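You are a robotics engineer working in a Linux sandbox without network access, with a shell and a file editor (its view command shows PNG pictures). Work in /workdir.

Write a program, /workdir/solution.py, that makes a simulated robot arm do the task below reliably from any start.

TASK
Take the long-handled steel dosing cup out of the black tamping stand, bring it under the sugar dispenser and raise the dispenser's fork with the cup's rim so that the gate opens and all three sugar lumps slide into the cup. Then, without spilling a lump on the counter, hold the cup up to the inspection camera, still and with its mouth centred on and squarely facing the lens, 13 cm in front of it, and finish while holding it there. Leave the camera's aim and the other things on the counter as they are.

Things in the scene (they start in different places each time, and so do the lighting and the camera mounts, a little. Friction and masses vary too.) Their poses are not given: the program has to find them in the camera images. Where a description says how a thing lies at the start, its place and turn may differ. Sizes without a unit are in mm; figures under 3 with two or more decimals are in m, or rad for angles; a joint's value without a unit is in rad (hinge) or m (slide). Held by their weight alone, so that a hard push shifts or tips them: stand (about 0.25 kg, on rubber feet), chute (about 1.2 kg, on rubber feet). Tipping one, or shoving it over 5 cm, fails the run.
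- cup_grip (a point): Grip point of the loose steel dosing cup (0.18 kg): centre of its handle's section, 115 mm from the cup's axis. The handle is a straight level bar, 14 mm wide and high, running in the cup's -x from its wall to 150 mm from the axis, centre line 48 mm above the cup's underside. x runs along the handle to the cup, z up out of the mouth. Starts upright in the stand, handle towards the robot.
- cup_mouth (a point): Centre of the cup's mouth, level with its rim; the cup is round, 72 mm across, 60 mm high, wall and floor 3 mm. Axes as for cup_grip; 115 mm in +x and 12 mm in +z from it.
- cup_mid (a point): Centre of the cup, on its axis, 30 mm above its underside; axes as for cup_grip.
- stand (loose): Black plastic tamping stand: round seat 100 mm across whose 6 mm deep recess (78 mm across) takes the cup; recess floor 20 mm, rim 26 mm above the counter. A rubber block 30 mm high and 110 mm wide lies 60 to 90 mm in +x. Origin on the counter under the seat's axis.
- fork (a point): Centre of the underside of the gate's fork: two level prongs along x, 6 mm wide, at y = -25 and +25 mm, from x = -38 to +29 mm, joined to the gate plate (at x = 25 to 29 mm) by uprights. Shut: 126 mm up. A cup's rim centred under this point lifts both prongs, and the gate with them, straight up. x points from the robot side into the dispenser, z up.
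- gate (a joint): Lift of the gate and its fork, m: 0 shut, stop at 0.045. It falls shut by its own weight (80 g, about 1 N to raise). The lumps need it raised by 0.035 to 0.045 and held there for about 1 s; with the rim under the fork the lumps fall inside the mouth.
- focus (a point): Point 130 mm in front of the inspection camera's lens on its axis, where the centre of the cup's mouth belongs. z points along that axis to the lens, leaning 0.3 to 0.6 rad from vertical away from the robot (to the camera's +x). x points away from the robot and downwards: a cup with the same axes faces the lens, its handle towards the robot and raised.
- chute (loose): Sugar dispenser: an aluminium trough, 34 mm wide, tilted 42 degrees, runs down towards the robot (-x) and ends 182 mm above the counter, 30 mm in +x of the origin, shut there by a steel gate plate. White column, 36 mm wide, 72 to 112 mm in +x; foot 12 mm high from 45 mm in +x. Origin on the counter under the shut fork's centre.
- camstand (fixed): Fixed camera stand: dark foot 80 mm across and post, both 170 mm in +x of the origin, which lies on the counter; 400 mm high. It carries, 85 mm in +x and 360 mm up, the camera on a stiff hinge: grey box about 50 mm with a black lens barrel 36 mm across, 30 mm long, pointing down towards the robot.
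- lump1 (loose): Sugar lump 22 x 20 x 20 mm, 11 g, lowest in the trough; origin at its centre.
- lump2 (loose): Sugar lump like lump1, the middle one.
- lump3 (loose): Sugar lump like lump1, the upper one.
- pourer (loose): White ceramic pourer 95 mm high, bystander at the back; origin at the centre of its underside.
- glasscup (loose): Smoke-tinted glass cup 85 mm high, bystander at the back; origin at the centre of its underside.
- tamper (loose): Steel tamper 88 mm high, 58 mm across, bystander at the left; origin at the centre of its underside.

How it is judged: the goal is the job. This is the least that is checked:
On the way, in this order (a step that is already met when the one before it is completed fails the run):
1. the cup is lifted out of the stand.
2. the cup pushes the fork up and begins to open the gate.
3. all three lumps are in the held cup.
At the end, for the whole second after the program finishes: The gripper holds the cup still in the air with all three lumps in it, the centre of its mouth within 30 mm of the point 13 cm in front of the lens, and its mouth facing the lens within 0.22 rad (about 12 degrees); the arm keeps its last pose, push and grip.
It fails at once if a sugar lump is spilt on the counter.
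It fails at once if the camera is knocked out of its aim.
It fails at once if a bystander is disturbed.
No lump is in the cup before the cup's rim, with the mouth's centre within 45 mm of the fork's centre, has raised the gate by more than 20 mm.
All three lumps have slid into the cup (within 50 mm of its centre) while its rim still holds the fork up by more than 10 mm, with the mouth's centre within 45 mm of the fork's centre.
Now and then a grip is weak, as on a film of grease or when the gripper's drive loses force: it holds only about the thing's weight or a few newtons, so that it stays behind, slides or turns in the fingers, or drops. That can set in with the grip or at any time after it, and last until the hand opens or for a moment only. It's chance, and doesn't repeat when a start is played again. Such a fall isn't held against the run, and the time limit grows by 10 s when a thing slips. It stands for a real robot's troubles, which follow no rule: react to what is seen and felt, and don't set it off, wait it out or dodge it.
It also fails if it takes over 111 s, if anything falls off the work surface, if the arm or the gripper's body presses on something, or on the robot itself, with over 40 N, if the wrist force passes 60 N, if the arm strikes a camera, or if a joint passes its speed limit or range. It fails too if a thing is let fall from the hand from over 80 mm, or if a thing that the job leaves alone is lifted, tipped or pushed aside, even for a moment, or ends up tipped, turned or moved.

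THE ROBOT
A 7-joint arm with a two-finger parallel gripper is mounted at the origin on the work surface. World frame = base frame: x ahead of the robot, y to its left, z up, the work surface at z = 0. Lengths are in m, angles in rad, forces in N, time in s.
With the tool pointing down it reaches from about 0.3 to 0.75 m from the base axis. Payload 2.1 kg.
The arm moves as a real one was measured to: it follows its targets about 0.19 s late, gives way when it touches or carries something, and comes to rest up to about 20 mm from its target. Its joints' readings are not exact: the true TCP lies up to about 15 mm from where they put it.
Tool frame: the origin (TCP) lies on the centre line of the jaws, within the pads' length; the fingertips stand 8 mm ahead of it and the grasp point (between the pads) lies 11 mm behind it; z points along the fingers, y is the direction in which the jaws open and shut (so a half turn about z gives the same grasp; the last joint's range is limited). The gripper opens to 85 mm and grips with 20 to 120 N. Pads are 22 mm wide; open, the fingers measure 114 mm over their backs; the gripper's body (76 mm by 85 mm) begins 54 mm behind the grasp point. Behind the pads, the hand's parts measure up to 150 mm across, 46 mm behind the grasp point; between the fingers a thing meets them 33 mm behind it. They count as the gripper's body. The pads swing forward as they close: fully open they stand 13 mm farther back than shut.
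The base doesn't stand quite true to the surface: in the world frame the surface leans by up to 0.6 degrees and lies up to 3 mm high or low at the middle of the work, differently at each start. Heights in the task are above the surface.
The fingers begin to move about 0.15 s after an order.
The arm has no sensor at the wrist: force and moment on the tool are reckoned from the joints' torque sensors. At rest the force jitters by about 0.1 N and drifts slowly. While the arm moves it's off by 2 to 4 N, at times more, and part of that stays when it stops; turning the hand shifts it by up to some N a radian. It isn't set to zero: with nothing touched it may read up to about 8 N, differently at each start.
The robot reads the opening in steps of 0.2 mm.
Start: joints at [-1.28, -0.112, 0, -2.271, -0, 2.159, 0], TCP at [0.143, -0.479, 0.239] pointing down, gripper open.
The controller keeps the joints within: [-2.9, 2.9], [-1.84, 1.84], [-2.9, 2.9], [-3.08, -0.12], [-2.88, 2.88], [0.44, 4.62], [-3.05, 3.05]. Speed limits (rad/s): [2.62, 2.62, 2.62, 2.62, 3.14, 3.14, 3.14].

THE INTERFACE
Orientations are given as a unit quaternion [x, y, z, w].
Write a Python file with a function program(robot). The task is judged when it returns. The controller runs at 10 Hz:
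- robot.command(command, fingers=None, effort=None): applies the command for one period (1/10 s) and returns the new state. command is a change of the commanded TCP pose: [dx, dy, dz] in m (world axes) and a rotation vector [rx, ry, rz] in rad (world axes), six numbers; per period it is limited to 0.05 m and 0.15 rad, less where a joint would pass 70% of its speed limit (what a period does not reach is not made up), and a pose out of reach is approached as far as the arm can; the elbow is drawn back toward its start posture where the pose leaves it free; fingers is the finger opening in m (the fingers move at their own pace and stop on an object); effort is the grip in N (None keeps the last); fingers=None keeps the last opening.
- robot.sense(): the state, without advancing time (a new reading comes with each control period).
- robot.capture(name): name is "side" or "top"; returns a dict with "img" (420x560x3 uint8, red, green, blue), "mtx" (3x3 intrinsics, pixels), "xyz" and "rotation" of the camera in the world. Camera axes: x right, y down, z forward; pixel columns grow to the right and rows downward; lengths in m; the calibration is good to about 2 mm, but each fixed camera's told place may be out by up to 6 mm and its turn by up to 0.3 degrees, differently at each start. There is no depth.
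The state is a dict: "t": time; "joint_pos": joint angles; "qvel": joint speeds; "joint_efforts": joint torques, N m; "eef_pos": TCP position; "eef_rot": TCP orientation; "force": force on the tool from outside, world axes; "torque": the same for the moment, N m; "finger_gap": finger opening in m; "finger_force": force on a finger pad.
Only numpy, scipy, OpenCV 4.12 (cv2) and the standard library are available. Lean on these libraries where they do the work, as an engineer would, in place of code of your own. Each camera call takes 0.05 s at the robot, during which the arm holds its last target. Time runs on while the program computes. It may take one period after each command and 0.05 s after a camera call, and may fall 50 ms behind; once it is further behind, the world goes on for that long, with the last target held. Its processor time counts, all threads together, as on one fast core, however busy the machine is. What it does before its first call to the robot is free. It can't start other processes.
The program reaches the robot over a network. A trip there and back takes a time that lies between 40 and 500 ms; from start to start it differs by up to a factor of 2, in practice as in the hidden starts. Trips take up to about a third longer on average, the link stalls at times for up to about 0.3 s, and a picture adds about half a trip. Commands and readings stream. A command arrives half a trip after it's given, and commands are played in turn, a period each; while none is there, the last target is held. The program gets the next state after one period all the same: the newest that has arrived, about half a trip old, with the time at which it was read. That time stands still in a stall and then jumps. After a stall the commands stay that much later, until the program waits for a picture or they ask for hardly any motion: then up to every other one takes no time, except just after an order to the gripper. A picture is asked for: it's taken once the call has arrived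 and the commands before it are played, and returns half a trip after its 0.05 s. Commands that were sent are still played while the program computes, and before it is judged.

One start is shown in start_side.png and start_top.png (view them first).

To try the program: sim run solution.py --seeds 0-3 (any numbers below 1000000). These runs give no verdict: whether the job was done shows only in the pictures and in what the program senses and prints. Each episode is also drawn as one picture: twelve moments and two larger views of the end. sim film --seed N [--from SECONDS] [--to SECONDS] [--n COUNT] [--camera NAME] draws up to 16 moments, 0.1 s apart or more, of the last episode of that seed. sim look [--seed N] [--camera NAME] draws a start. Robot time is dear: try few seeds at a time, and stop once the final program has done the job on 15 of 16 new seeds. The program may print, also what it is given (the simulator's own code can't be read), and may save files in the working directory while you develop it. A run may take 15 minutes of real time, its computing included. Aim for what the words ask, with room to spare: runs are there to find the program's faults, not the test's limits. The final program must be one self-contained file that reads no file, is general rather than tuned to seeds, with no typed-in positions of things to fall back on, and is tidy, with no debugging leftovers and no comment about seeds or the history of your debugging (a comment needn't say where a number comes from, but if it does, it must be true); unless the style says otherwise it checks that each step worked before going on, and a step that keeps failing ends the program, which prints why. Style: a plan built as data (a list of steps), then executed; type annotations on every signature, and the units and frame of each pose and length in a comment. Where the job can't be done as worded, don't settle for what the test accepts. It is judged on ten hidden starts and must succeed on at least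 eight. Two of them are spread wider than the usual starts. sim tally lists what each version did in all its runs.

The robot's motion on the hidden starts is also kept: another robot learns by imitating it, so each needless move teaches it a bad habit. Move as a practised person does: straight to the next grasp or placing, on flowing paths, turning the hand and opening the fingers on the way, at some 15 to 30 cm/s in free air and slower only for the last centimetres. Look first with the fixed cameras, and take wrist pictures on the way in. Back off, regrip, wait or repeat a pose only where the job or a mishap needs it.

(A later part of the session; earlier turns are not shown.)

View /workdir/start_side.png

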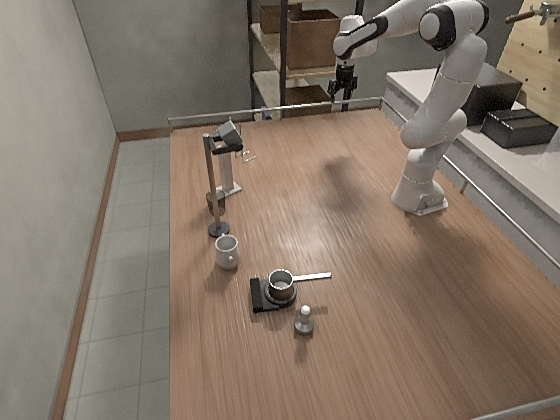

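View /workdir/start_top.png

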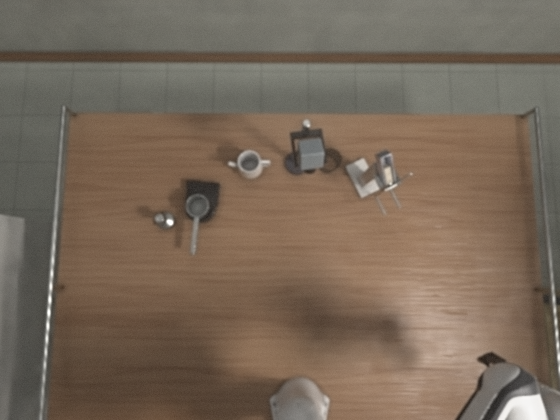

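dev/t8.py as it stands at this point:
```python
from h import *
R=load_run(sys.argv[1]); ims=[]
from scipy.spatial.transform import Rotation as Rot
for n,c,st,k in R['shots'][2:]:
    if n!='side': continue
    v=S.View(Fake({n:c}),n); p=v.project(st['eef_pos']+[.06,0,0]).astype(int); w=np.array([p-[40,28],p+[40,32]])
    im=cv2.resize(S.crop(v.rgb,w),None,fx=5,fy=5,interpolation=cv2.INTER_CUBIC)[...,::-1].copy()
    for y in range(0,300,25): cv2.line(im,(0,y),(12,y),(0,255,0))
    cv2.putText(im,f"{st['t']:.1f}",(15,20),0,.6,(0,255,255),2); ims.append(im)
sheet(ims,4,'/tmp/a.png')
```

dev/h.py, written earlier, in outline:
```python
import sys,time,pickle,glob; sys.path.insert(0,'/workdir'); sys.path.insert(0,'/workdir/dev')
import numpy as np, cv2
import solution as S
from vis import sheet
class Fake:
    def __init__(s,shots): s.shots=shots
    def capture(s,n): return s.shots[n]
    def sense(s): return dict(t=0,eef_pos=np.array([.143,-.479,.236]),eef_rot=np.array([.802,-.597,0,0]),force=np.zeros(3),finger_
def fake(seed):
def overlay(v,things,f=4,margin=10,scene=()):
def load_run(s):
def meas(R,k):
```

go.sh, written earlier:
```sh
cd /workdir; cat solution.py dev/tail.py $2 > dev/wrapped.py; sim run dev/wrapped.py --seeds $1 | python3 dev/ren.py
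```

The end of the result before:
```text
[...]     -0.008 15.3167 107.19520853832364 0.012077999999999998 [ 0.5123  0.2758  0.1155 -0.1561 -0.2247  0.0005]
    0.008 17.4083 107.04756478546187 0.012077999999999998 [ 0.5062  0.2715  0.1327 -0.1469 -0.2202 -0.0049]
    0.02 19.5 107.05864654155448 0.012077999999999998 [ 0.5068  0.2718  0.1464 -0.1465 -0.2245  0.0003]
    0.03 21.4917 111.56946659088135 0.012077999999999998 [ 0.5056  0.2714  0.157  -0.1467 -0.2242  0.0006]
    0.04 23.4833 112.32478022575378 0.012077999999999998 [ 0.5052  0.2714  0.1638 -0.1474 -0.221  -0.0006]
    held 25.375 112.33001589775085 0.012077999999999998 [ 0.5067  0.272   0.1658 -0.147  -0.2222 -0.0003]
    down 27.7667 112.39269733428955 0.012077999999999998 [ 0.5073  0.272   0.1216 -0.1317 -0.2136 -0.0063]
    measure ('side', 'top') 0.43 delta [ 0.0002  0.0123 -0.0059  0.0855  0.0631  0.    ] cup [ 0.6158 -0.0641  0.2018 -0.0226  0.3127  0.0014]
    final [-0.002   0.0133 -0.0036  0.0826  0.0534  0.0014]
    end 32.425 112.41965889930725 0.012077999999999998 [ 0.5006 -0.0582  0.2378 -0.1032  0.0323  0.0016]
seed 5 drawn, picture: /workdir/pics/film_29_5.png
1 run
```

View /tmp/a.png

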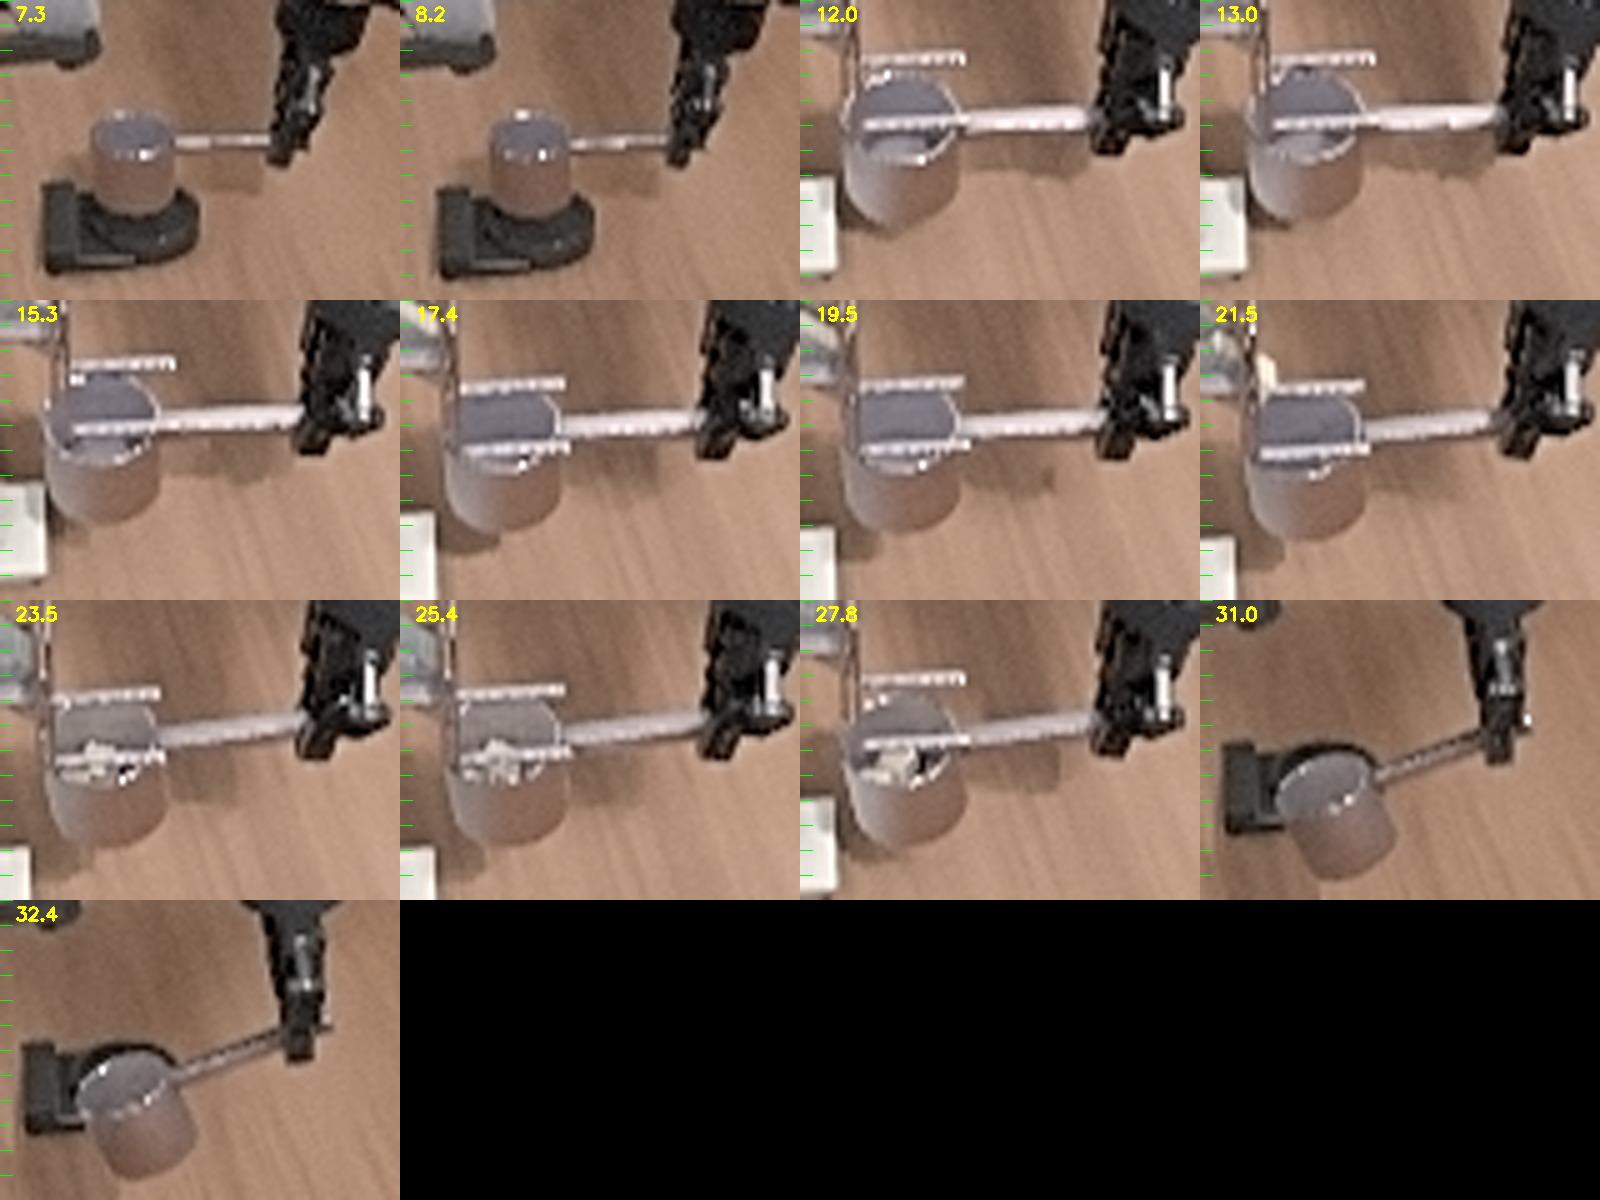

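```bash
cd /workdir; cat > dev/exp2.py <<'E'
def _program(robot):
    job=Job(robot); arm=job.arm
    job.survey(); cup=frame_of(job.cup.pose); first=True
    for depth,lean in ((0,.3),(.009,.3),(-.008,.3),(0,.55)):
        hand=pose_of(cup@frame((-.115,0,-.012-depth),pitch=-lean))
        if first: arm.move((route(arm.goal,raised(hand,.04),(.24,.16),HAND_BALLS,job.obstacles),FAST),(hand,SLOW),fingers=.05)
        else: arm.move((hand,SLOW))
        first=False
        arm.settle(.002,1); arm.step(hand,fingers=0.,effort=120); arm.wait(.9,True)
        arm.move((raised(hand,.025),.1)); arm.wait(.3); out=[]
        for e in (120,70,55,42,32,22):
            arm.step(arm.goal,effort=e); arm.wait(.4); arm.look('side'); out.append((round(arm.state['finger_force']),round(arm.state['finger_gap']*1000,1)))
        print(depth,lean,out)
        arm.move((hand,.08)); arm.step(hand,fingers=.045); arm.wait(.5)
E
bash dev/go.sh 4 dev/exp2.py | grep -v cands; sed -i 's/sheet(ims,4/sheet(ims,int(sys.argv[2]) if len(sys.argv)>2 else 4/; s/fx=5,fy=5/fx=4,fy=4/' dev/t8.py; python3 dev/t8.py 4 6
```

View /tmp/a.png

```text
seed 4: stopped at 20.82 s: the arm or the gripper's body pressed on something with over 40 N (gripper body on cup_c13) (20.82 s, 1.95 s of it while the program computed)
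  peaks (forces smoothed over 0.04 s; joint_speed as a share of its limit): {'wrist_N': 2.41, 'joint_speed': 0.66}
  printed:
    cup [ 0.615   0.2667  0.08   -0.0194  0.      0.    ] cam [ 0.6071 -0.3276  0.     -0.0205  0.4385  0.    ] chute [ 0.6004 -0.0277  0.      0.2436  0.      0.    ] [[149.0, 22.0], [213.0, 30.0], [218.0, 30.0], [152.0, 9.0]]
    0 0.3 [(117, 12.3), (117, 12.3), (117, 12.3), (117, 12.3), (117, 12.3), (117, 12.3)]
seed 4 drawn, picture: /workdir/pics/film_30_4.png
1 run
```

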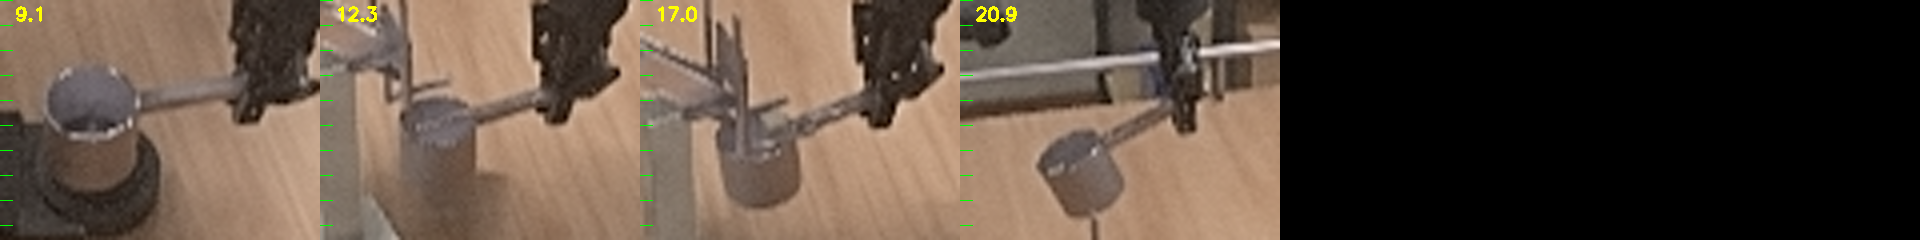

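```bash
cd /workdir; sim film --seed 4 --from 19.2 --to 20.8 --n 4; cat > dev/t9.py <<'E'
from h import *
ims=[]
for s in ('a4','a5'):
    R=load_run(s)
    for k in (0,1,3):
        views,hand,in_hand,shift,scene,cup=meas(R,k); v=[v for v in views if v.is_side][0]
        g=S.transform(S.frame_of(cup),np.array(S.GRIP)); c=v.project(g+[0,0,.03],shift).astype(int); w=np.array([c-[26,30],c+[26,26]]); f=10
        im=cv2.resize(S.crop(v.rgb,w),None,fx=f,fy=f,interpolation=cv2.INTER_CUBIC)[...,::-1].copy()
        im=(255*(im/255.)**.6).astype(np.uint8)
        pads=S.Mesh(*[S.box(0,(-11,11),(7*q,14*q),(-19,19)) for q in (-1,1)])
        sh=S.Shape.of(S.Thing(pads,np.r_[g,hand[3:]])); lab=v.draw(sh,shift,w,f).astype(int)
        e=(lab!=np.roll(lab,1,0))|(lab!=np.roll(lab,1,1)); im[e]=(0,255,0); ims.append(im); print(g-hand[:3])
sheet(ims,3,'/tmp/a.png')
E
python3 dev/t9.py; ls pics
```

View /tmp/a.png

```text
picture: /workdir/pics/part_0_4.png
[0.006 0.005 0.006]
[-0.003  0.007  0.   ]
[0.014 0.008 0.005]
[ 0.004  0.008 -0.011]
[ 0.005 -0.007 -0.012]
[ 0.006 -0.007 -0.014]
film_26_4.png
film_26_5.png
film_28_4.png
film_28_5.png
film_29_5.png
film_30_4.png
look_1.png
look_2.png
look_63.png
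part_0_4.png
```

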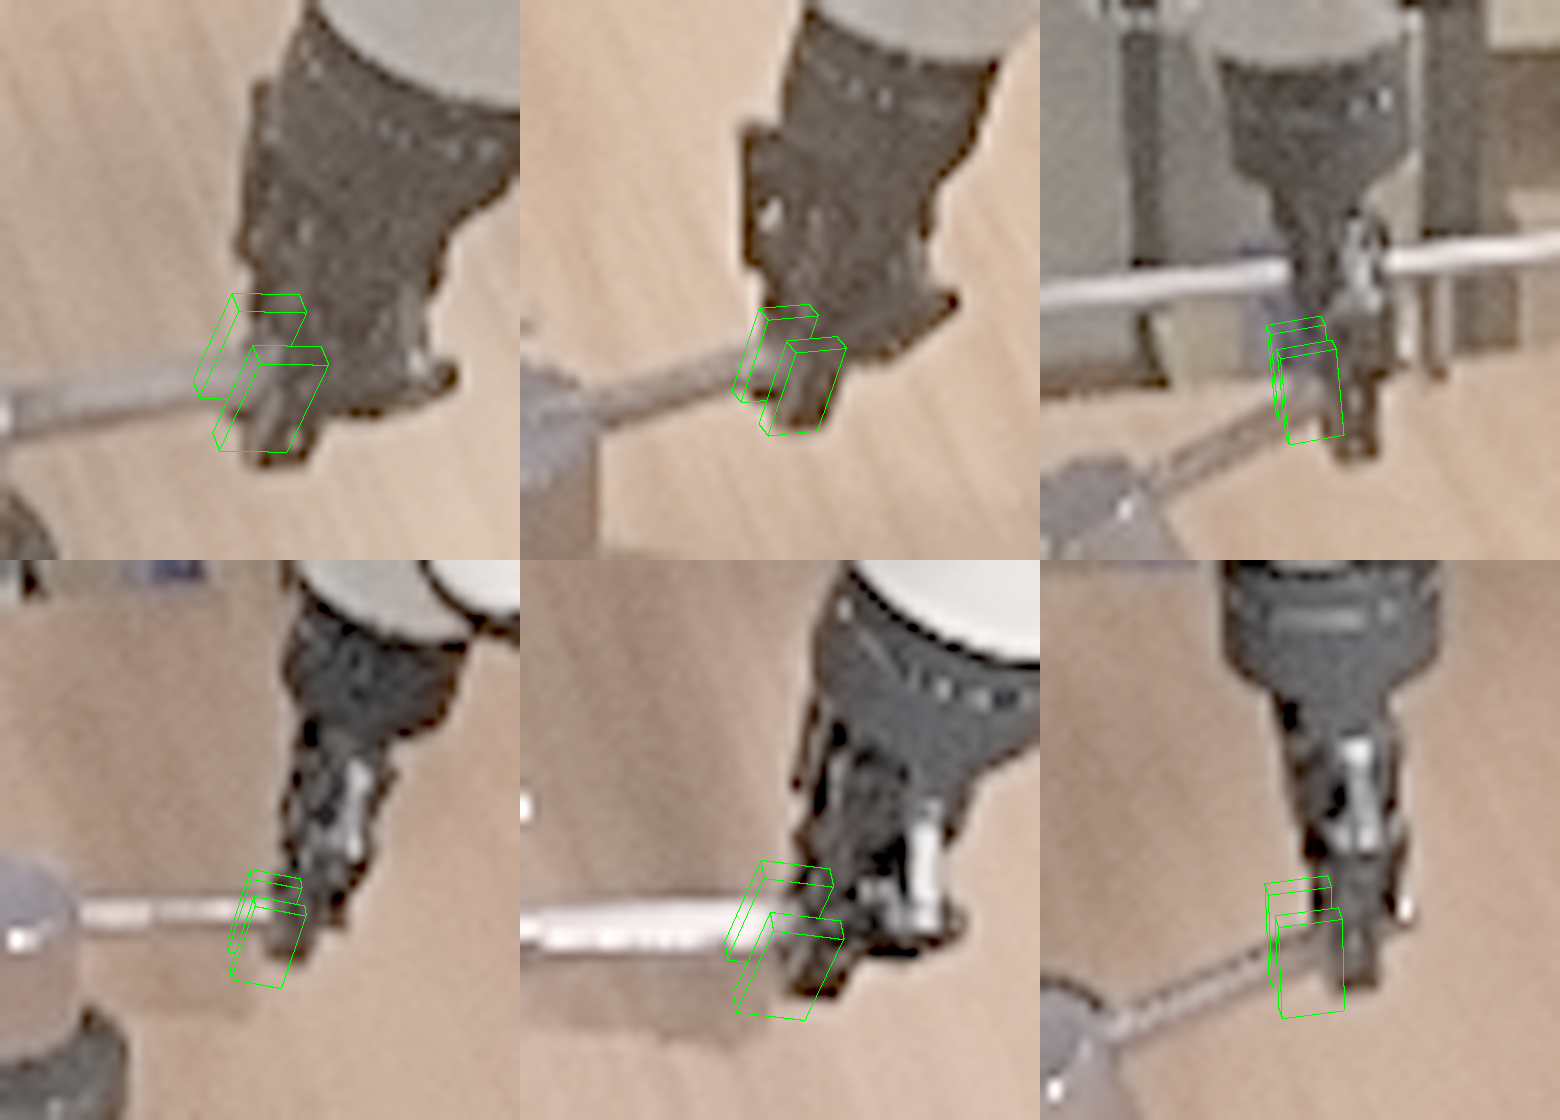

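View /workdir/pics/part_0_4.png

View /workdir/pics/film_30_4.png

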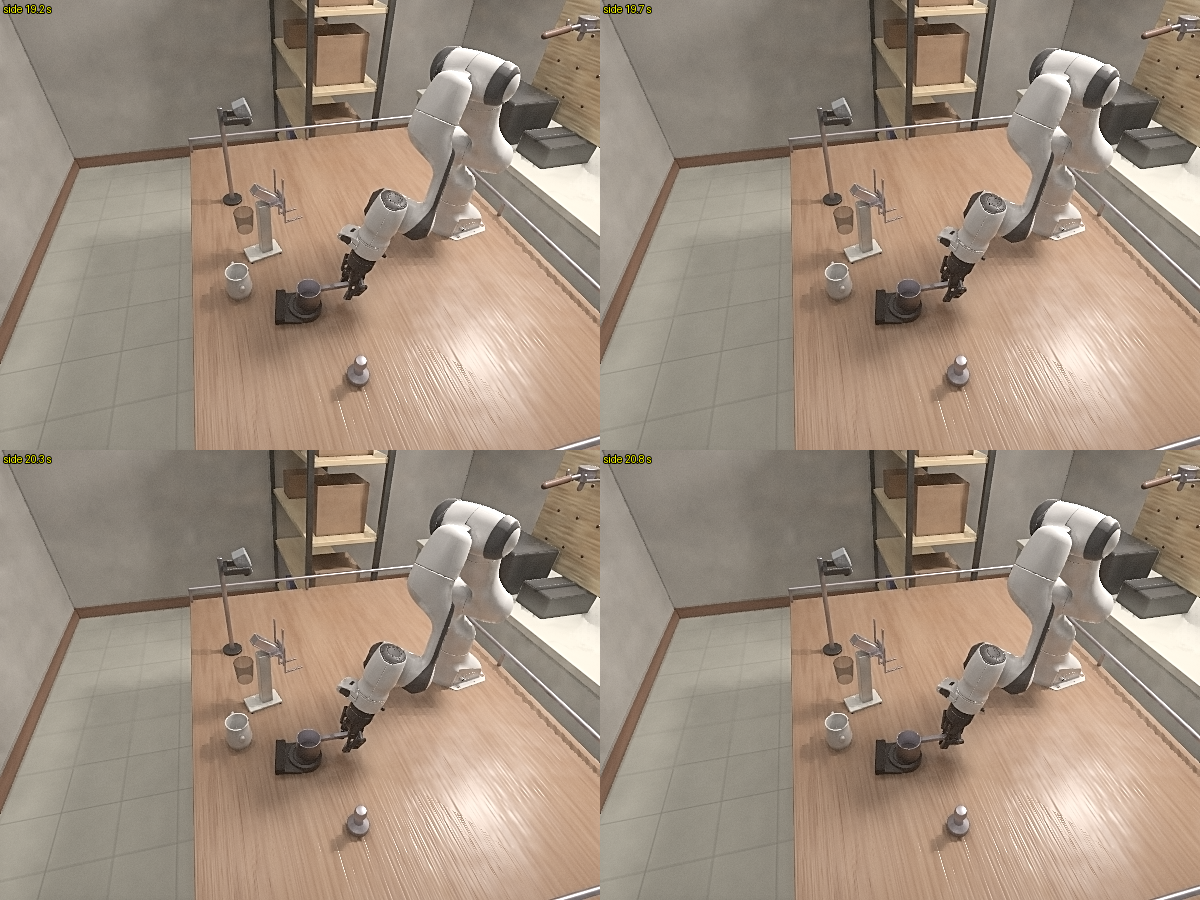

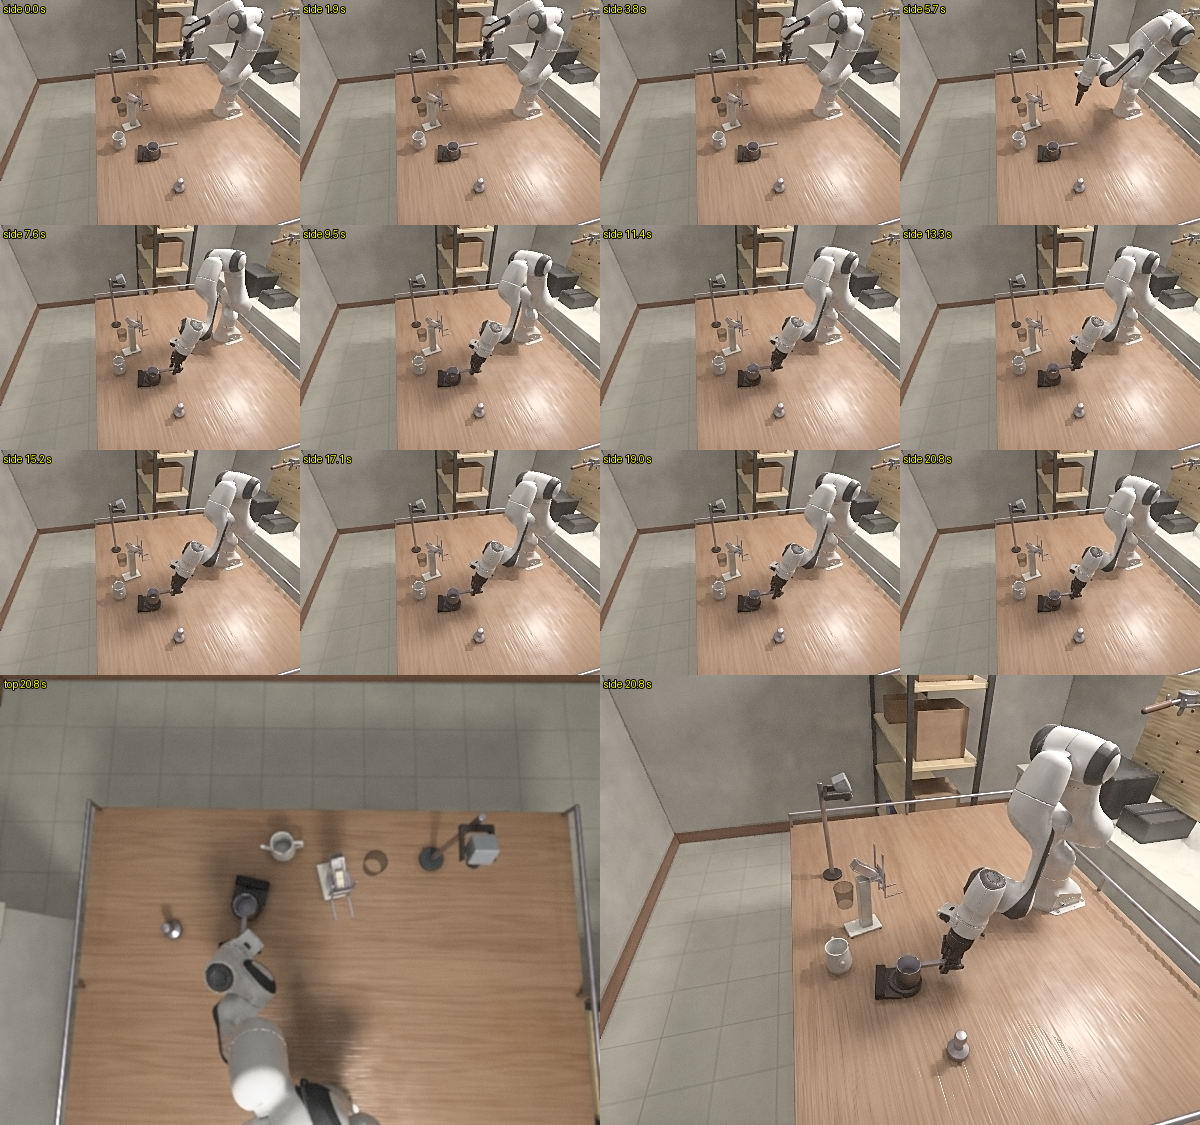

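```bash
cd /workdir; cat > dev/exp2.py <<'E'
def _program(robot):
    job=Job(robot); arm=job.arm
    job.survey(); cup=frame_of(job.cup.pose); first=True
    for depth,lean in ((-.002,.3),(-.009,.3),(-.016,.3)):
        hand=pose_of(cup@frame((-.105,0.,-.012-depth),pitch=-lean)); hand[1]-=.005
        if first: arm.move((route(arm.goal,raised(hand,.04),(.24,.16),HAND_BALLS,job.obstacles),FAST),(hand,SLOW),fingers=.05)
        else: arm.move((hand,SLOW))
        first=False
        arm.settle(.002,1); arm.step(hand,fingers=0.,effort=20); arm.wait(.9,True); out=[]
        for i,e in enumerate((20,32,45,60,80)):
            arm.step(arm.goal,fingers=0.,effort=e); arm.wait(.2,True)
            arm.move((raised(hand,.014+.008*i),.1),yielding=True); arm.look('side'); out.append((round(arm.state['finger_force']),round(arm.state['finger_gap']*1000,1)))
        print(depth,lean,out)
        arm.step(arm.goal,fingers=0.,effort=20); arm.wait(.4); print('loosen',arm.state['finger_force'])
        arm.move((raised(hand,.002),.06),yielding=True); arm.step(arm.goal,fingers=.045); arm.wait(.5)
E
bash dev/go.sh 4 dev/exp2.py | grep -v cands; python3 dev/t8.py 4 5
```

View /tmp/a.png

```text
seed 4: ran (45.82 s, 1.85 s of it while the program computed)
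  peaks (forces smoothed over 0.04 s; joint_speed as a share of its limit): {'wrist_N': 8.49, 'joint_speed': 0.59}
  printed:
    cup [ 0.615   0.2667  0.08   -0.0194  0.      0.    ] cam [ 0.6071 -0.3276  0.     -0.0205  0.4385  0.    ] chute [ 0.6004 -0.0277  0.      0.2436  0.      0.    ] [[149.0, 22.0], [213.0, 30.0], [218.0, 30.0], [152.0, 9.0]]
    -0.002 0.3 [(19, 13.7), (35, 13.5), (46, 13.5), (60, 13.3), (80, 13.1)]
    loosen 79.51812744140625
    -0.009 0.3 [(20, 13.7), (38, 13.5), (46, 13.3), (62, 13.1), (82, 12.9)]
    loosen 81.71679139137268
    -0.016 0.3 [(0, 0.0), (0, 0.0), (0, 0.0), (0, 0.0), (0, 0.0)]
    loosen 0.0
seed 4 drawn, picture: /workdir/pics/film_31_4.png
1 run
```

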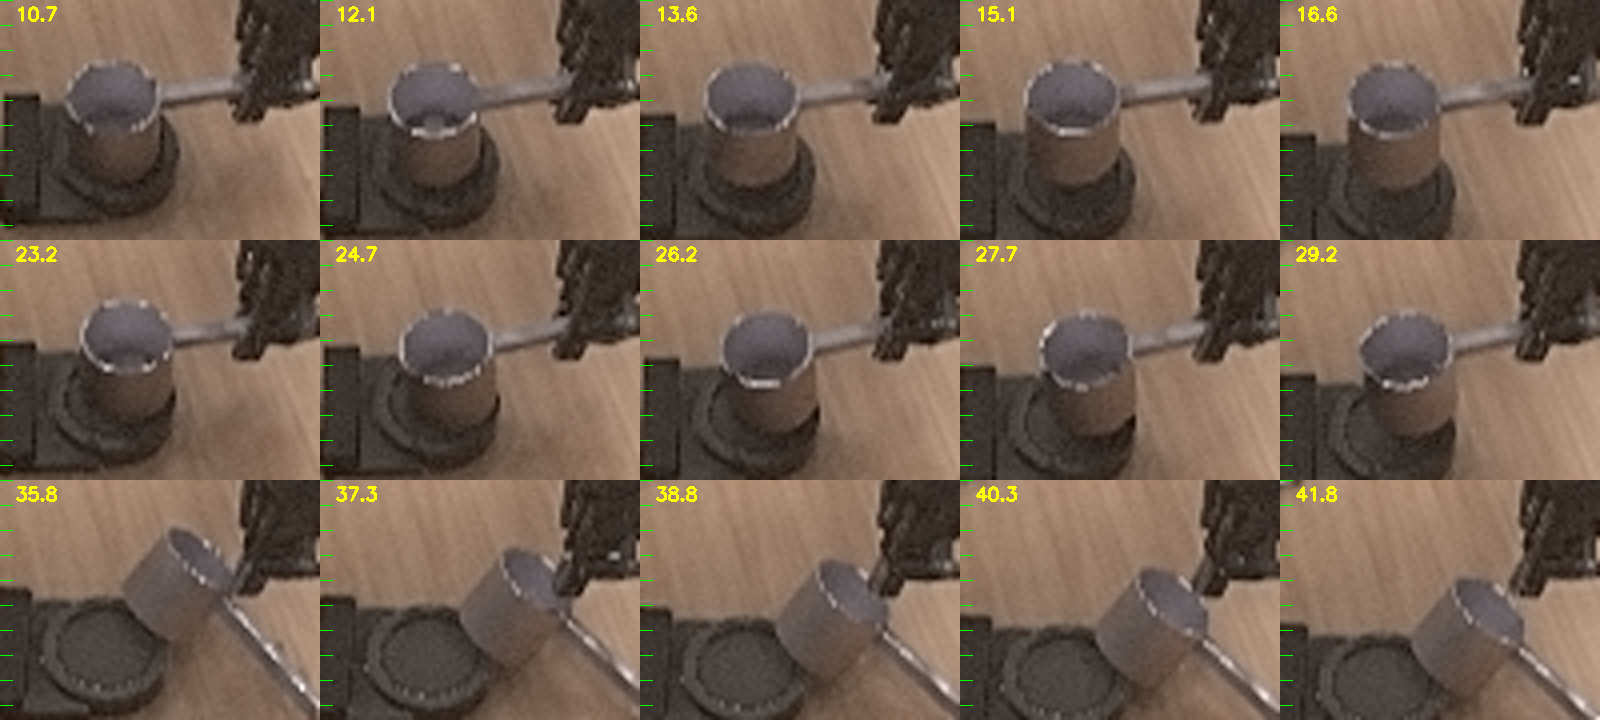

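```bash
cd /workdir; cat > dev/t10.py <<'E'
from h import *
from scipy.spatial.transform import Rotation as Rot
s,t0,t1=sys.argv[1],float(sys.argv[2]),float(sys.argv[3])
for c,f,e,st,g,d in load_run(s)['log']:
    if t0<st['t']<t1:
        P=S.pose_of(np.r_[np.c_[Rot.from_quat(st['eef_rot']).as_matrix(),st['eef_pos']],[[0,0,0,1]]]@np.linalg.inv(S.TOOL))
        print(f"{st['t']:.2f}",(P[:3]*1000).round(1),P[3:],f"goalz {g[2]*1000:.1f} ff {st['finger_force']:.1f} gap {st['finger_gap']*1000:.1f}",st['force'].round(1),st['torque'].round(2))
E
python3 dev/t10.py a4 12.4 15.3; echo; python3 dev/t10.py a5 11 14.1; echo;  python3 dev/t10.py 5 19.4 23.5
```

```text
12.50 [479.8 -60.1  97. ] [ 0.244 -0.249 -0.019] goalz 90.4 ff 106.8 gap 12.7 [ 0.5 -0.8 -2.7] [-0.16  0.55  0.03]
12.60 [479.8 -60.1  97. ] [ 0.244 -0.249 -0.019] goalz 90.9 ff 106.8 gap 12.7 [ 0.5 -0.8 -2.8] [-0.16  0.56  0.02]
12.70 [479.8 -60.1  97. ] [ 0.244 -0.249 -0.019] goalz 92.4 ff 106.8 gap 12.7 [ 0.4 -0.9 -2.6] [-0.16  0.56  0.03]
12.80 [479.8 -60.1  97. ] [ 0.244 -0.249 -0.019] goalz 95.3 ff 106.8 gap 12.7 [ 0.5 -0.9 -2.7] [-0.18  0.58  0.02]
12.90 [479.8 -60.1  97. ] [ 0.244 -0.249 -0.019] goalz 99.6 ff 106.8 gap 12.7 [ 0.4 -0.8 -2.7] [-0.17  0.56  0.01]
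13.00 [480.1 -59.9  97.2] [ 0.244 -0.249 -0.019] goalz 105.0 ff 106.8 gap 12.7 [ 0.  -1.  -2.4] [-0.22  0.63  0.  ]
13.10 [481.2 -59.   97.4] [ 0.243 -0.249 -0.014] goalz 110.8 ff 106.8 gap 12.7 [-1.  -1.  -2.4] [-0.24  0.79 -0.04]
13.20 [483.4 -58.4  98.1] [ 0.243 -0.247 -0.01 ] goalz 116.7 ff 106.8 gap 12.7 [-0.7 -0.  -1.5] [-0.11  0.75 -0.02]
13.30 [485.9 -58.3  99.8] [ 0.242 -0.247 -0.006] goalz 122.7 ff 106.8 gap 12.7 [-0.2 -0.8 -1.9] [-0.25  0.62  0.02]
13.40 [488.6 -58.8 102.1] [ 0.24  -0.248 -0.003] goalz 128.7 ff 106.8 gap 12.7 [-1.2 -1.1 -2.8] [-0.24  0.81 -0.02]
13.50 [491.4 -59.7 104.5] [ 0.238 -0.248  0.001] goalz 134.7 ff 106.8 gap 12.7 [-1.5 -1.4 -3.1] [-0.3   0.84 -0.05]
13.60 [493.8 -60.7 107.4] [ 0.241 -0.248  0.003] goalz 140.6 ff 106.8 gap 12.7 [-0.3 -1.  -2.6] [-0.26  0.7  -0.02]
13.70 [495.  -61.6 111.1] [ 0.248 -0.247  0.002] goalz 146.0 ff 106.7 gap 12.7 [-0.6 -0.9 -4.8] [-0.34  0.98 -0.06]
13.80 [495.  -62.3 115.1] [ 0.254 -0.245  0.003] goalz 150.3 ff 106.7 gap 12.7 [ 0.2 -1.3 -5. ] [-0.34  0.79 -0.04]
13.90 [495.  -62.6 120. ] [ 0.256 -0.243  0.004] goalz 153.1 ff 106.7 gap 12.7 [-0.5 -0.9 -4.2] [-0.36  0.93 -0.05]
14.00 [495.  -62.4 125.6] [ 0.257 -0.243  0.005] goalz 154.4 ff 106.7 gap 12.7 [ 0.8 -1.3 -3.5] [-0.45  0.72 -0.01]
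14.10 [494.9 -62.1 131.5] [ 0.258 -0.244  0.006] goalz 154.8 ff 106.7 gap 12.7 [-0.5 -1.8 -4. ] [-0.5   0.94 -0.05]
14.20 [494.8 -61.6 137.2] [ 0.257 -0.245  0.006] goalz 154.8 ff 106.7 gap 12.7 [-0.3 -1.2 -4.1] [-0.35  0.86 -0.03]
14.30 [494.9 -61.2 141.9] [ 0.256 -0.247  0.007] goalz 154.8 ff 110.5 gap 12.7 [-0.9 -1.4 -3.6] [-0.37  0.82 -0.08]
14.40 [495.7 -60.7 145.9] [ 0.254 -0.251  0.006] goalz 154.8 ff 123.4 gap 12.5 [-0.3 -0.8 -3.5] [-0.21  0.79 -0.  ]
14.50 [495.4 -60.2 147.3] [ 0.252 -0.251  0.008] goalz 154.8 ff 125.7 gap 12.5 [-0.3 -0.6 -3.5] [-0.24  0.79 -0.01]
14.60 [495.5 -60.  147.4] [ 0.249 -0.251  0.008] goalz 154.8 ff 125.7 gap 12.5 [-0.3 -1.4 -3.7] [-0.4   0.84  0.  ]
14.70 [495.5 -59.9 147.4] [ 0.247 -0.251  0.008] goalz 154.8 ff 125.7 gap 12.5 [-0.4 -0.9 -3.4] [-0.31  0.85  0.02]
14.80 [495.5 -59.8 147.4] [ 0.246 -0.25   0.008] goalz 154.8 ff 125.7 gap 12.5 [-0.1 -1.3 -3.4] [-0.35  0.8   0.04]
14.90 [495.5 -59.9 147.4] [ 0.245 -0.25   0.007] goalz 154.8 ff 125.7 gap 12.5 [-0.2 -1.1 -3.5] [-0.32  0.8   0.01]
15.00 [495.5 -60.1 147.4] [ 0.245 -0.249  0.006] goalz 154.8 ff 125.8 gap 12.5 [-0.2 -1.6 -3.6] [-0.38  0.78  0.01]
15.10 [495.4 -60.4 147.5] [ 0.245 -0.248  0.004] goalz 154.8 ff 125.8 gap 12.5 [-0.  -2.5 -3.9] [-0.56  0.79 -0.01]
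15.20 [495.3 -60.7 148. ] [ 0.245 -0.247  0.003] goalz 154.8 ff 125.8 gap 12.5 [ 0.2 -2.1 -4.1] [-0.5   0.78 -0.01]

11.17 [506.4 266.7  98.3] [-0.145 -0.251  0.009] goalz 95.2 ff 107.2 gap 12.1 [-2.  -5.2 -3. ] [-1.81  1.26  0.43]
11.27 [506.4 266.7  98.3] [-0.145 -0.251  0.009] goalz 95.7 ff 107.2 gap 12.1 [-2.  -5.3 -3. ] [-1.81  1.25  0.44]
11.37 [506.4 266.7  98.3] [-0.145 -0.251  0.009] goalz 97.1 ff 107.2 gap 12.1 [-1.9 -5.3 -3.1] [-1.81  1.22  0.43]
11.47 [506.4 266.7  98.3] [-0.145 -0.251  0.009] goalz 100.0 ff 107.2 gap 12.1 [-2.1 -5.1 -2.9] [-1.79  1.27  0.45]
11.57 [506.8 266.2  98.2] [-0.145 -0.252  0.008] goalz 104.4 ff 107.2 gap 12.1 [-1.9 -5.  -3.4] [-1.77  1.21  0.43]
11.67 [507.8 265.4  98.4] [-0.146 -0.254  0.005] goalz 109.7 ff 107.2 gap 12.1 [-2.4 -5.5 -2.5] [-1.77  1.39  0.49]
11.77 [508.8 265.2  99.1] [-0.153 -0.253  0.003] goalz 115.5 ff 107.2 gap 12.1 [-4.1 -6.2 -3.6] [-2.18  1.9   0.79]
11.87 [509.6 266.3 100.4] [-0.165 -0.249  0.003] goalz 121.4 ff 107.1 gap 12.1 [-2.9 -6.5 -3.7] [-2.25  1.53  0.58]
11.97 [510.2 268.5 102.4] [-0.17  -0.241  0.003] goalz 127.3 ff 107.1 gap 12.1 [-2.  -5.5 -2.2] [-1.73  1.24  0.42]
12.07 [510.9 271.  105. ] [-0.171 -0.232  0.003] goalz 133.2 ff 107.1 gap 12.1 [-1.5 -6.3 -4.4] [-2.37  1.05  0.39]
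12.17 [511.5 273.  108.9] [-0.171 -0.224  0.003] goalz 139.2 ff 107.2 gap 12.1 [-1.9 -5.9 -3.9] [-2.14  1.19  0.5 ]
12.27 [512.  274.3 114.1] [-0.169 -0.219  0.003] goalz 145.2 ff 107.2 gap 12.1 [-2.  -6.3 -3.3] [-2.21  1.26  0.56]
12.37 [512.4 275.  120.1] [-0.165 -0.216  0.002] goalz 151.2 ff 107.2 gap 12.1 [-1.8 -5.3 -4. ] [-1.96  1.15  0.48]
12.47 [512.6 275.1 126.5] [-0.161 -0.216  0.001] goalz 156.8 ff 107.1 gap 12.1 [-1.2 -4.7 -4.8] [-1.75  1.19  0.39]
12.57 [512.3 274.5 132. ] [-0.158 -0.216 -0.001] goalz 161.5 ff 107.1 gap 12.1 [-2.6 -6.1 -4.4] [-2.06  1.54  0.67]
12.67 [512.2 274.  137.4] [-0.154 -0.216 -0.003] goalz 164.9 ff 107.1 gap 12.1 [-1.3 -6.7 -4.9] [-2.27  1.08  0.44]
12.77 [512.1 273.5 143. ] [-0.152 -0.217 -0.004] goalz 166.7 ff 107.1 gap 12.1 [-2.6 -5.  -4.3] [-1.66  1.53  0.62]
12.87 [512.  273.  148.5] [-0.151 -0.218 -0.005] goalz 167.4 ff 107.1 gap 12.1 [-0.9 -5.4 -4.6] [-1.89  1.    0.36]
12.97 [511.8 272.5 153.5] [-0.15  -0.219 -0.006] goalz 167.5 ff 107.1 gap 12.1 [-0.8 -5.7 -4.5] [-1.93  0.92  0.34]
13.07 [511.7 272.3 157.5] [-0.15  -0.22  -0.006] goalz 167.5 ff 108.9 gap 12.1 [-1.8 -6.2 -3.2] [-2.22  0.99  0.38]
13.17 [511.6 272.2 160.3] [-0.15  -0.221 -0.005] goalz 167.5 ff 112.4 gap 12.1 [-2.3 -6.8 -4.6] [-2.46  1.29  0.52]
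13.27 [510.8 272.1 160.7] [-0.149 -0.218 -0.006] goalz 167.5 ff 114.2 gap 12.1 [-1.3 -6.8 -5. ] [-2.4   1.08  0.38]
13.37 [510.8 272.1 160.5] [-0.149 -0.217 -0.006] goalz 167.5 ff 114.1 gap 12.1 [-0.6 -6.7 -4.8] [-2.43  0.82  0.34]
13.47 [510.7 272.  160.4] [-0.148 -0.216 -0.006] goalz 167.5 ff 114.2 gap 12.1 [-0.8 -6.6 -5.6] [-2.41  1.01  0.41]
13.57 [510.6 272.  160.3] [-0.147 -0.216 -0.006] goalz 167.5 ff 114.2 gap 12.1 [-1.2 -6.4 -5.3] [-2.41  1.02  0.42]
13.67 [510.6 271.9 160.2] [-0.146 -0.215 -0.007] goalz 167.5 ff 114.2 gap 12.1 [-1.  -6.6 -5.1] [-2.42  0.94  0.4 ]
13.77 [510.6 271.8 160.1] [-0.146 -0.214 -0.007] goalz 167.5 ff 114.2 gap 12.1 [-1.  -6.6 -5.4] [-2.44  0.94  0.38]
13.87 [510.6 271.9 160.4] [-0.146 -0.214 -0.006] goalz 167.5 ff 114.3 gap 12.1 [-0.9 -6.8 -5.6] [-2.43  1.01  0.35]
13.97 [510.6 271.9 161. ] [-0.146 -0.214 -0.006] goalz 167.5 ff 114.3 gap 12.1 [-1.3 -6.6 -4.4] [-2.2   1.16  0.43]
14.07 [510.6 271.8 162.1] [-0.146 -0.214 -0.005] goalz 167.5 ff 114.3 gap 12.1 [-1.2 -7.  -4.7] [-2.34  1.11  0.43]

19.60 [506.8 271.8 146.4] [-0.146 -0.224  0.   ] goalz 146.2 ff 107.1 gap 12.1 [-1.6 -6.1 -3.2] [-1.95  1.17  0.43]
19.70 [506.8 271.9 146.4] [-0.146 -0.224  0.   ] goalz 146.7 ff 107.1 gap 12.1 [-1.5 -6.1 -3.1] [-1.93  1.13  0.41]
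19.80 [506.8 271.9 146.4] [-0.146 -0.224  0.   ] goalz 148.0 ff 107.1 gap 12.1 [-1.3 -6.  -2.9] [-1.92  1.13  0.41]
19.90 [506.8 271.9 146.4] [-0.146 -0.224  0.   ] goalz 150.2 ff 107.1 gap 12.1 [-1.5 -6.1 -3.1] [-1.91  1.15  0.41]
20.00 [506.8 271.9 146.4] [-0.147 -0.224  0.   ] goalz 152.7 ff 107.1 gap 12.1 [-1.3 -6.1 -3.1] [-1.94  1.12  0.39]
20.10 [506.7 271.8 146.6] [-0.146 -0.224  0.001] goalz 154.7 ff 107.1 gap 12.1 [-1.5 -5.8 -4. ] [-1.91  1.2   0.46]
20.20 [506.3 271.8 147.3] [-0.146 -0.223  0.   ] goalz 155.9 ff 107.1 gap 12.1 [-1.3 -5.5 -3.6] [-1.74  1.15  0.41]
20.30 [505.9 271.7 148.7] [-0.146 -0.222 -0.   ] goalz 156.2 ff 107.1 gap 12.1 [-1.8 -6.1 -4.1] [-1.99  1.3   0.51]
20.40 [505.6 271.6 150.8] [-0.146 -0.222 -0.   ] goalz 156.2 ff 107.1 gap 12.1 [-1.8 -6.3 -4.3] [-2.12  1.34  0.56]
20.50 [505.4 271.5 153.1] [-0.146 -0.222 -0.   ] goalz 156.2 ff 107.1 gap 12.1 [-0.5 -5.9 -4.5] [-2.07  0.85  0.28]
20.60 [505.6 271.5 155. ] [-0.146 -0.223  0.   ] goalz 156.2 ff 110.7 gap 12.1 [-0.8 -6.1 -3.6] [-2.04  1.02  0.41]
20.70 [505.7 271.7 156.6] [-0.146 -0.225  0.001] goalz 156.2 ff 111.7 gap 12.1 [-1.9 -6.8 -3.6] [-2.21  1.25  0.48]
20.80 [505.7 271.7 157.2] [-0.146 -0.225  0.001] goalz 156.2 ff 111.6 gap 12.1 [-2.  -6.6 -3.2] [-2.18  1.26  0.5 ]
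20.90 [505.7 271.7 157.1] [-0.146 -0.225  0.001] goalz 156.2 ff 111.6 gap 12.1 [-1.9 -6.6 -3.2] [-2.12  1.25  0.52]
21.00 [505.7 271.7 157.1] [-0.146 -0.225  0.001] goalz 156.2 ff 111.6 gap 12.1 [-1.9 -6.6 -3.1] [-2.16  1.28  0.51]
21.59 [505.6 271.4 157. ] [-0.147 -0.224  0.001] goalz 156.2 ff 111.6 gap 12.1 [-0.9 -6.6 -2.5] [-2.07  0.91  0.34]
21.69 [505.6 271.4 157. ] [-0.147 -0.224  0.001] goalz 156.7 ff 111.6 gap 12.1 [-0.9 -6.6 -2.4] [-2.08  0.9   0.33]
21.79 [505.6 271.4 157. ] [-0.147 -0.224  0.001] goalz 158.0 ff 111.6 gap 12.1 [-0.9 -6.6 -2.4] [-2.07  0.92  0.34]
21.89 [505.6 271.4 157. ] [-0.147 -0.224  0.001] goalz 160.2 ff 111.6 gap 12.1 [-0.9 -6.5 -2.5] [-2.07  0.89  0.34]
21.99 [505.6 271.4 157. ] [-0.147 -0.224  0.001] goalz 162.7 ff 111.6 gap 12.1 [-0.9 -6.5 -2.3] [-2.08  0.85  0.33]
22.09 [505.5 271.4 157. ] [-0.147 -0.223  0.001] goalz 164.7 ff 111.6 gap 12.1 [-0.7 -6.6 -2.4] [-2.08  0.85  0.32]
22.19 [505.3 271.2 157.3] [-0.147 -0.222  0.   ] goalz 165.9 ff 111.6 gap 12.1 [-0.8 -6.3 -3.1] [-2.06  0.86  0.32]
22.29 [504.8 271.  158.1] [-0.147 -0.221 -0.   ] goalz 166.2 ff 111.6 gap 12.1 [-1.  -5.  -4.3] [-1.71  1.01  0.37]
22.39 [504.4 270.9 159.3] [-0.146 -0.22  -0.001] goalz 166.2 ff 111.8 gap 12.1 [-0.7 -6.5 -3. ] [-2.16  0.79  0.29]
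22.49 [504.2 270.8 160.9] [-0.147 -0.219 -0.002] goalz 166.2 ff 112.4 gap 12.1 [-1.9 -5.9 -4.6] [-1.95  1.46  0.54]
22.59 [504.  270.7 161.8] [-0.147 -0.219 -0.002] goalz 166.2 ff 112.2 gap 12.1 [-2.5 -5.9 -4.4] [-2.01  1.51  0.62]
22.69 [504.  270.7 162.3] [-0.147 -0.219 -0.002] goalz 166.2 ff 112.3 gap 12.1 [-1.9 -5.5 -4.5] [-1.89  1.32  0.48]
22.79 [504.  270.7 162.3] [-0.147 -0.219 -0.002] goalz 166.2 ff 112.3 gap 12.1 [-2.  -5.3 -4.4] [-1.77  1.38  0.51]
22.89 [504.  270.7 162.4] [-0.147 -0.219 -0.002] goalz 166.2 ff 112.3 gap 12.1 [-1.9 -5.2 -4.7] [-1.82  1.34  0.48]
22.99 [504.  270.7 162.4] [-0.147 -0.219 -0.002] goalz 166.2 ff 112.3 gap 12.1 [-2.1 -5.3 -4.7] [-1.85  1.35  0.49]
```

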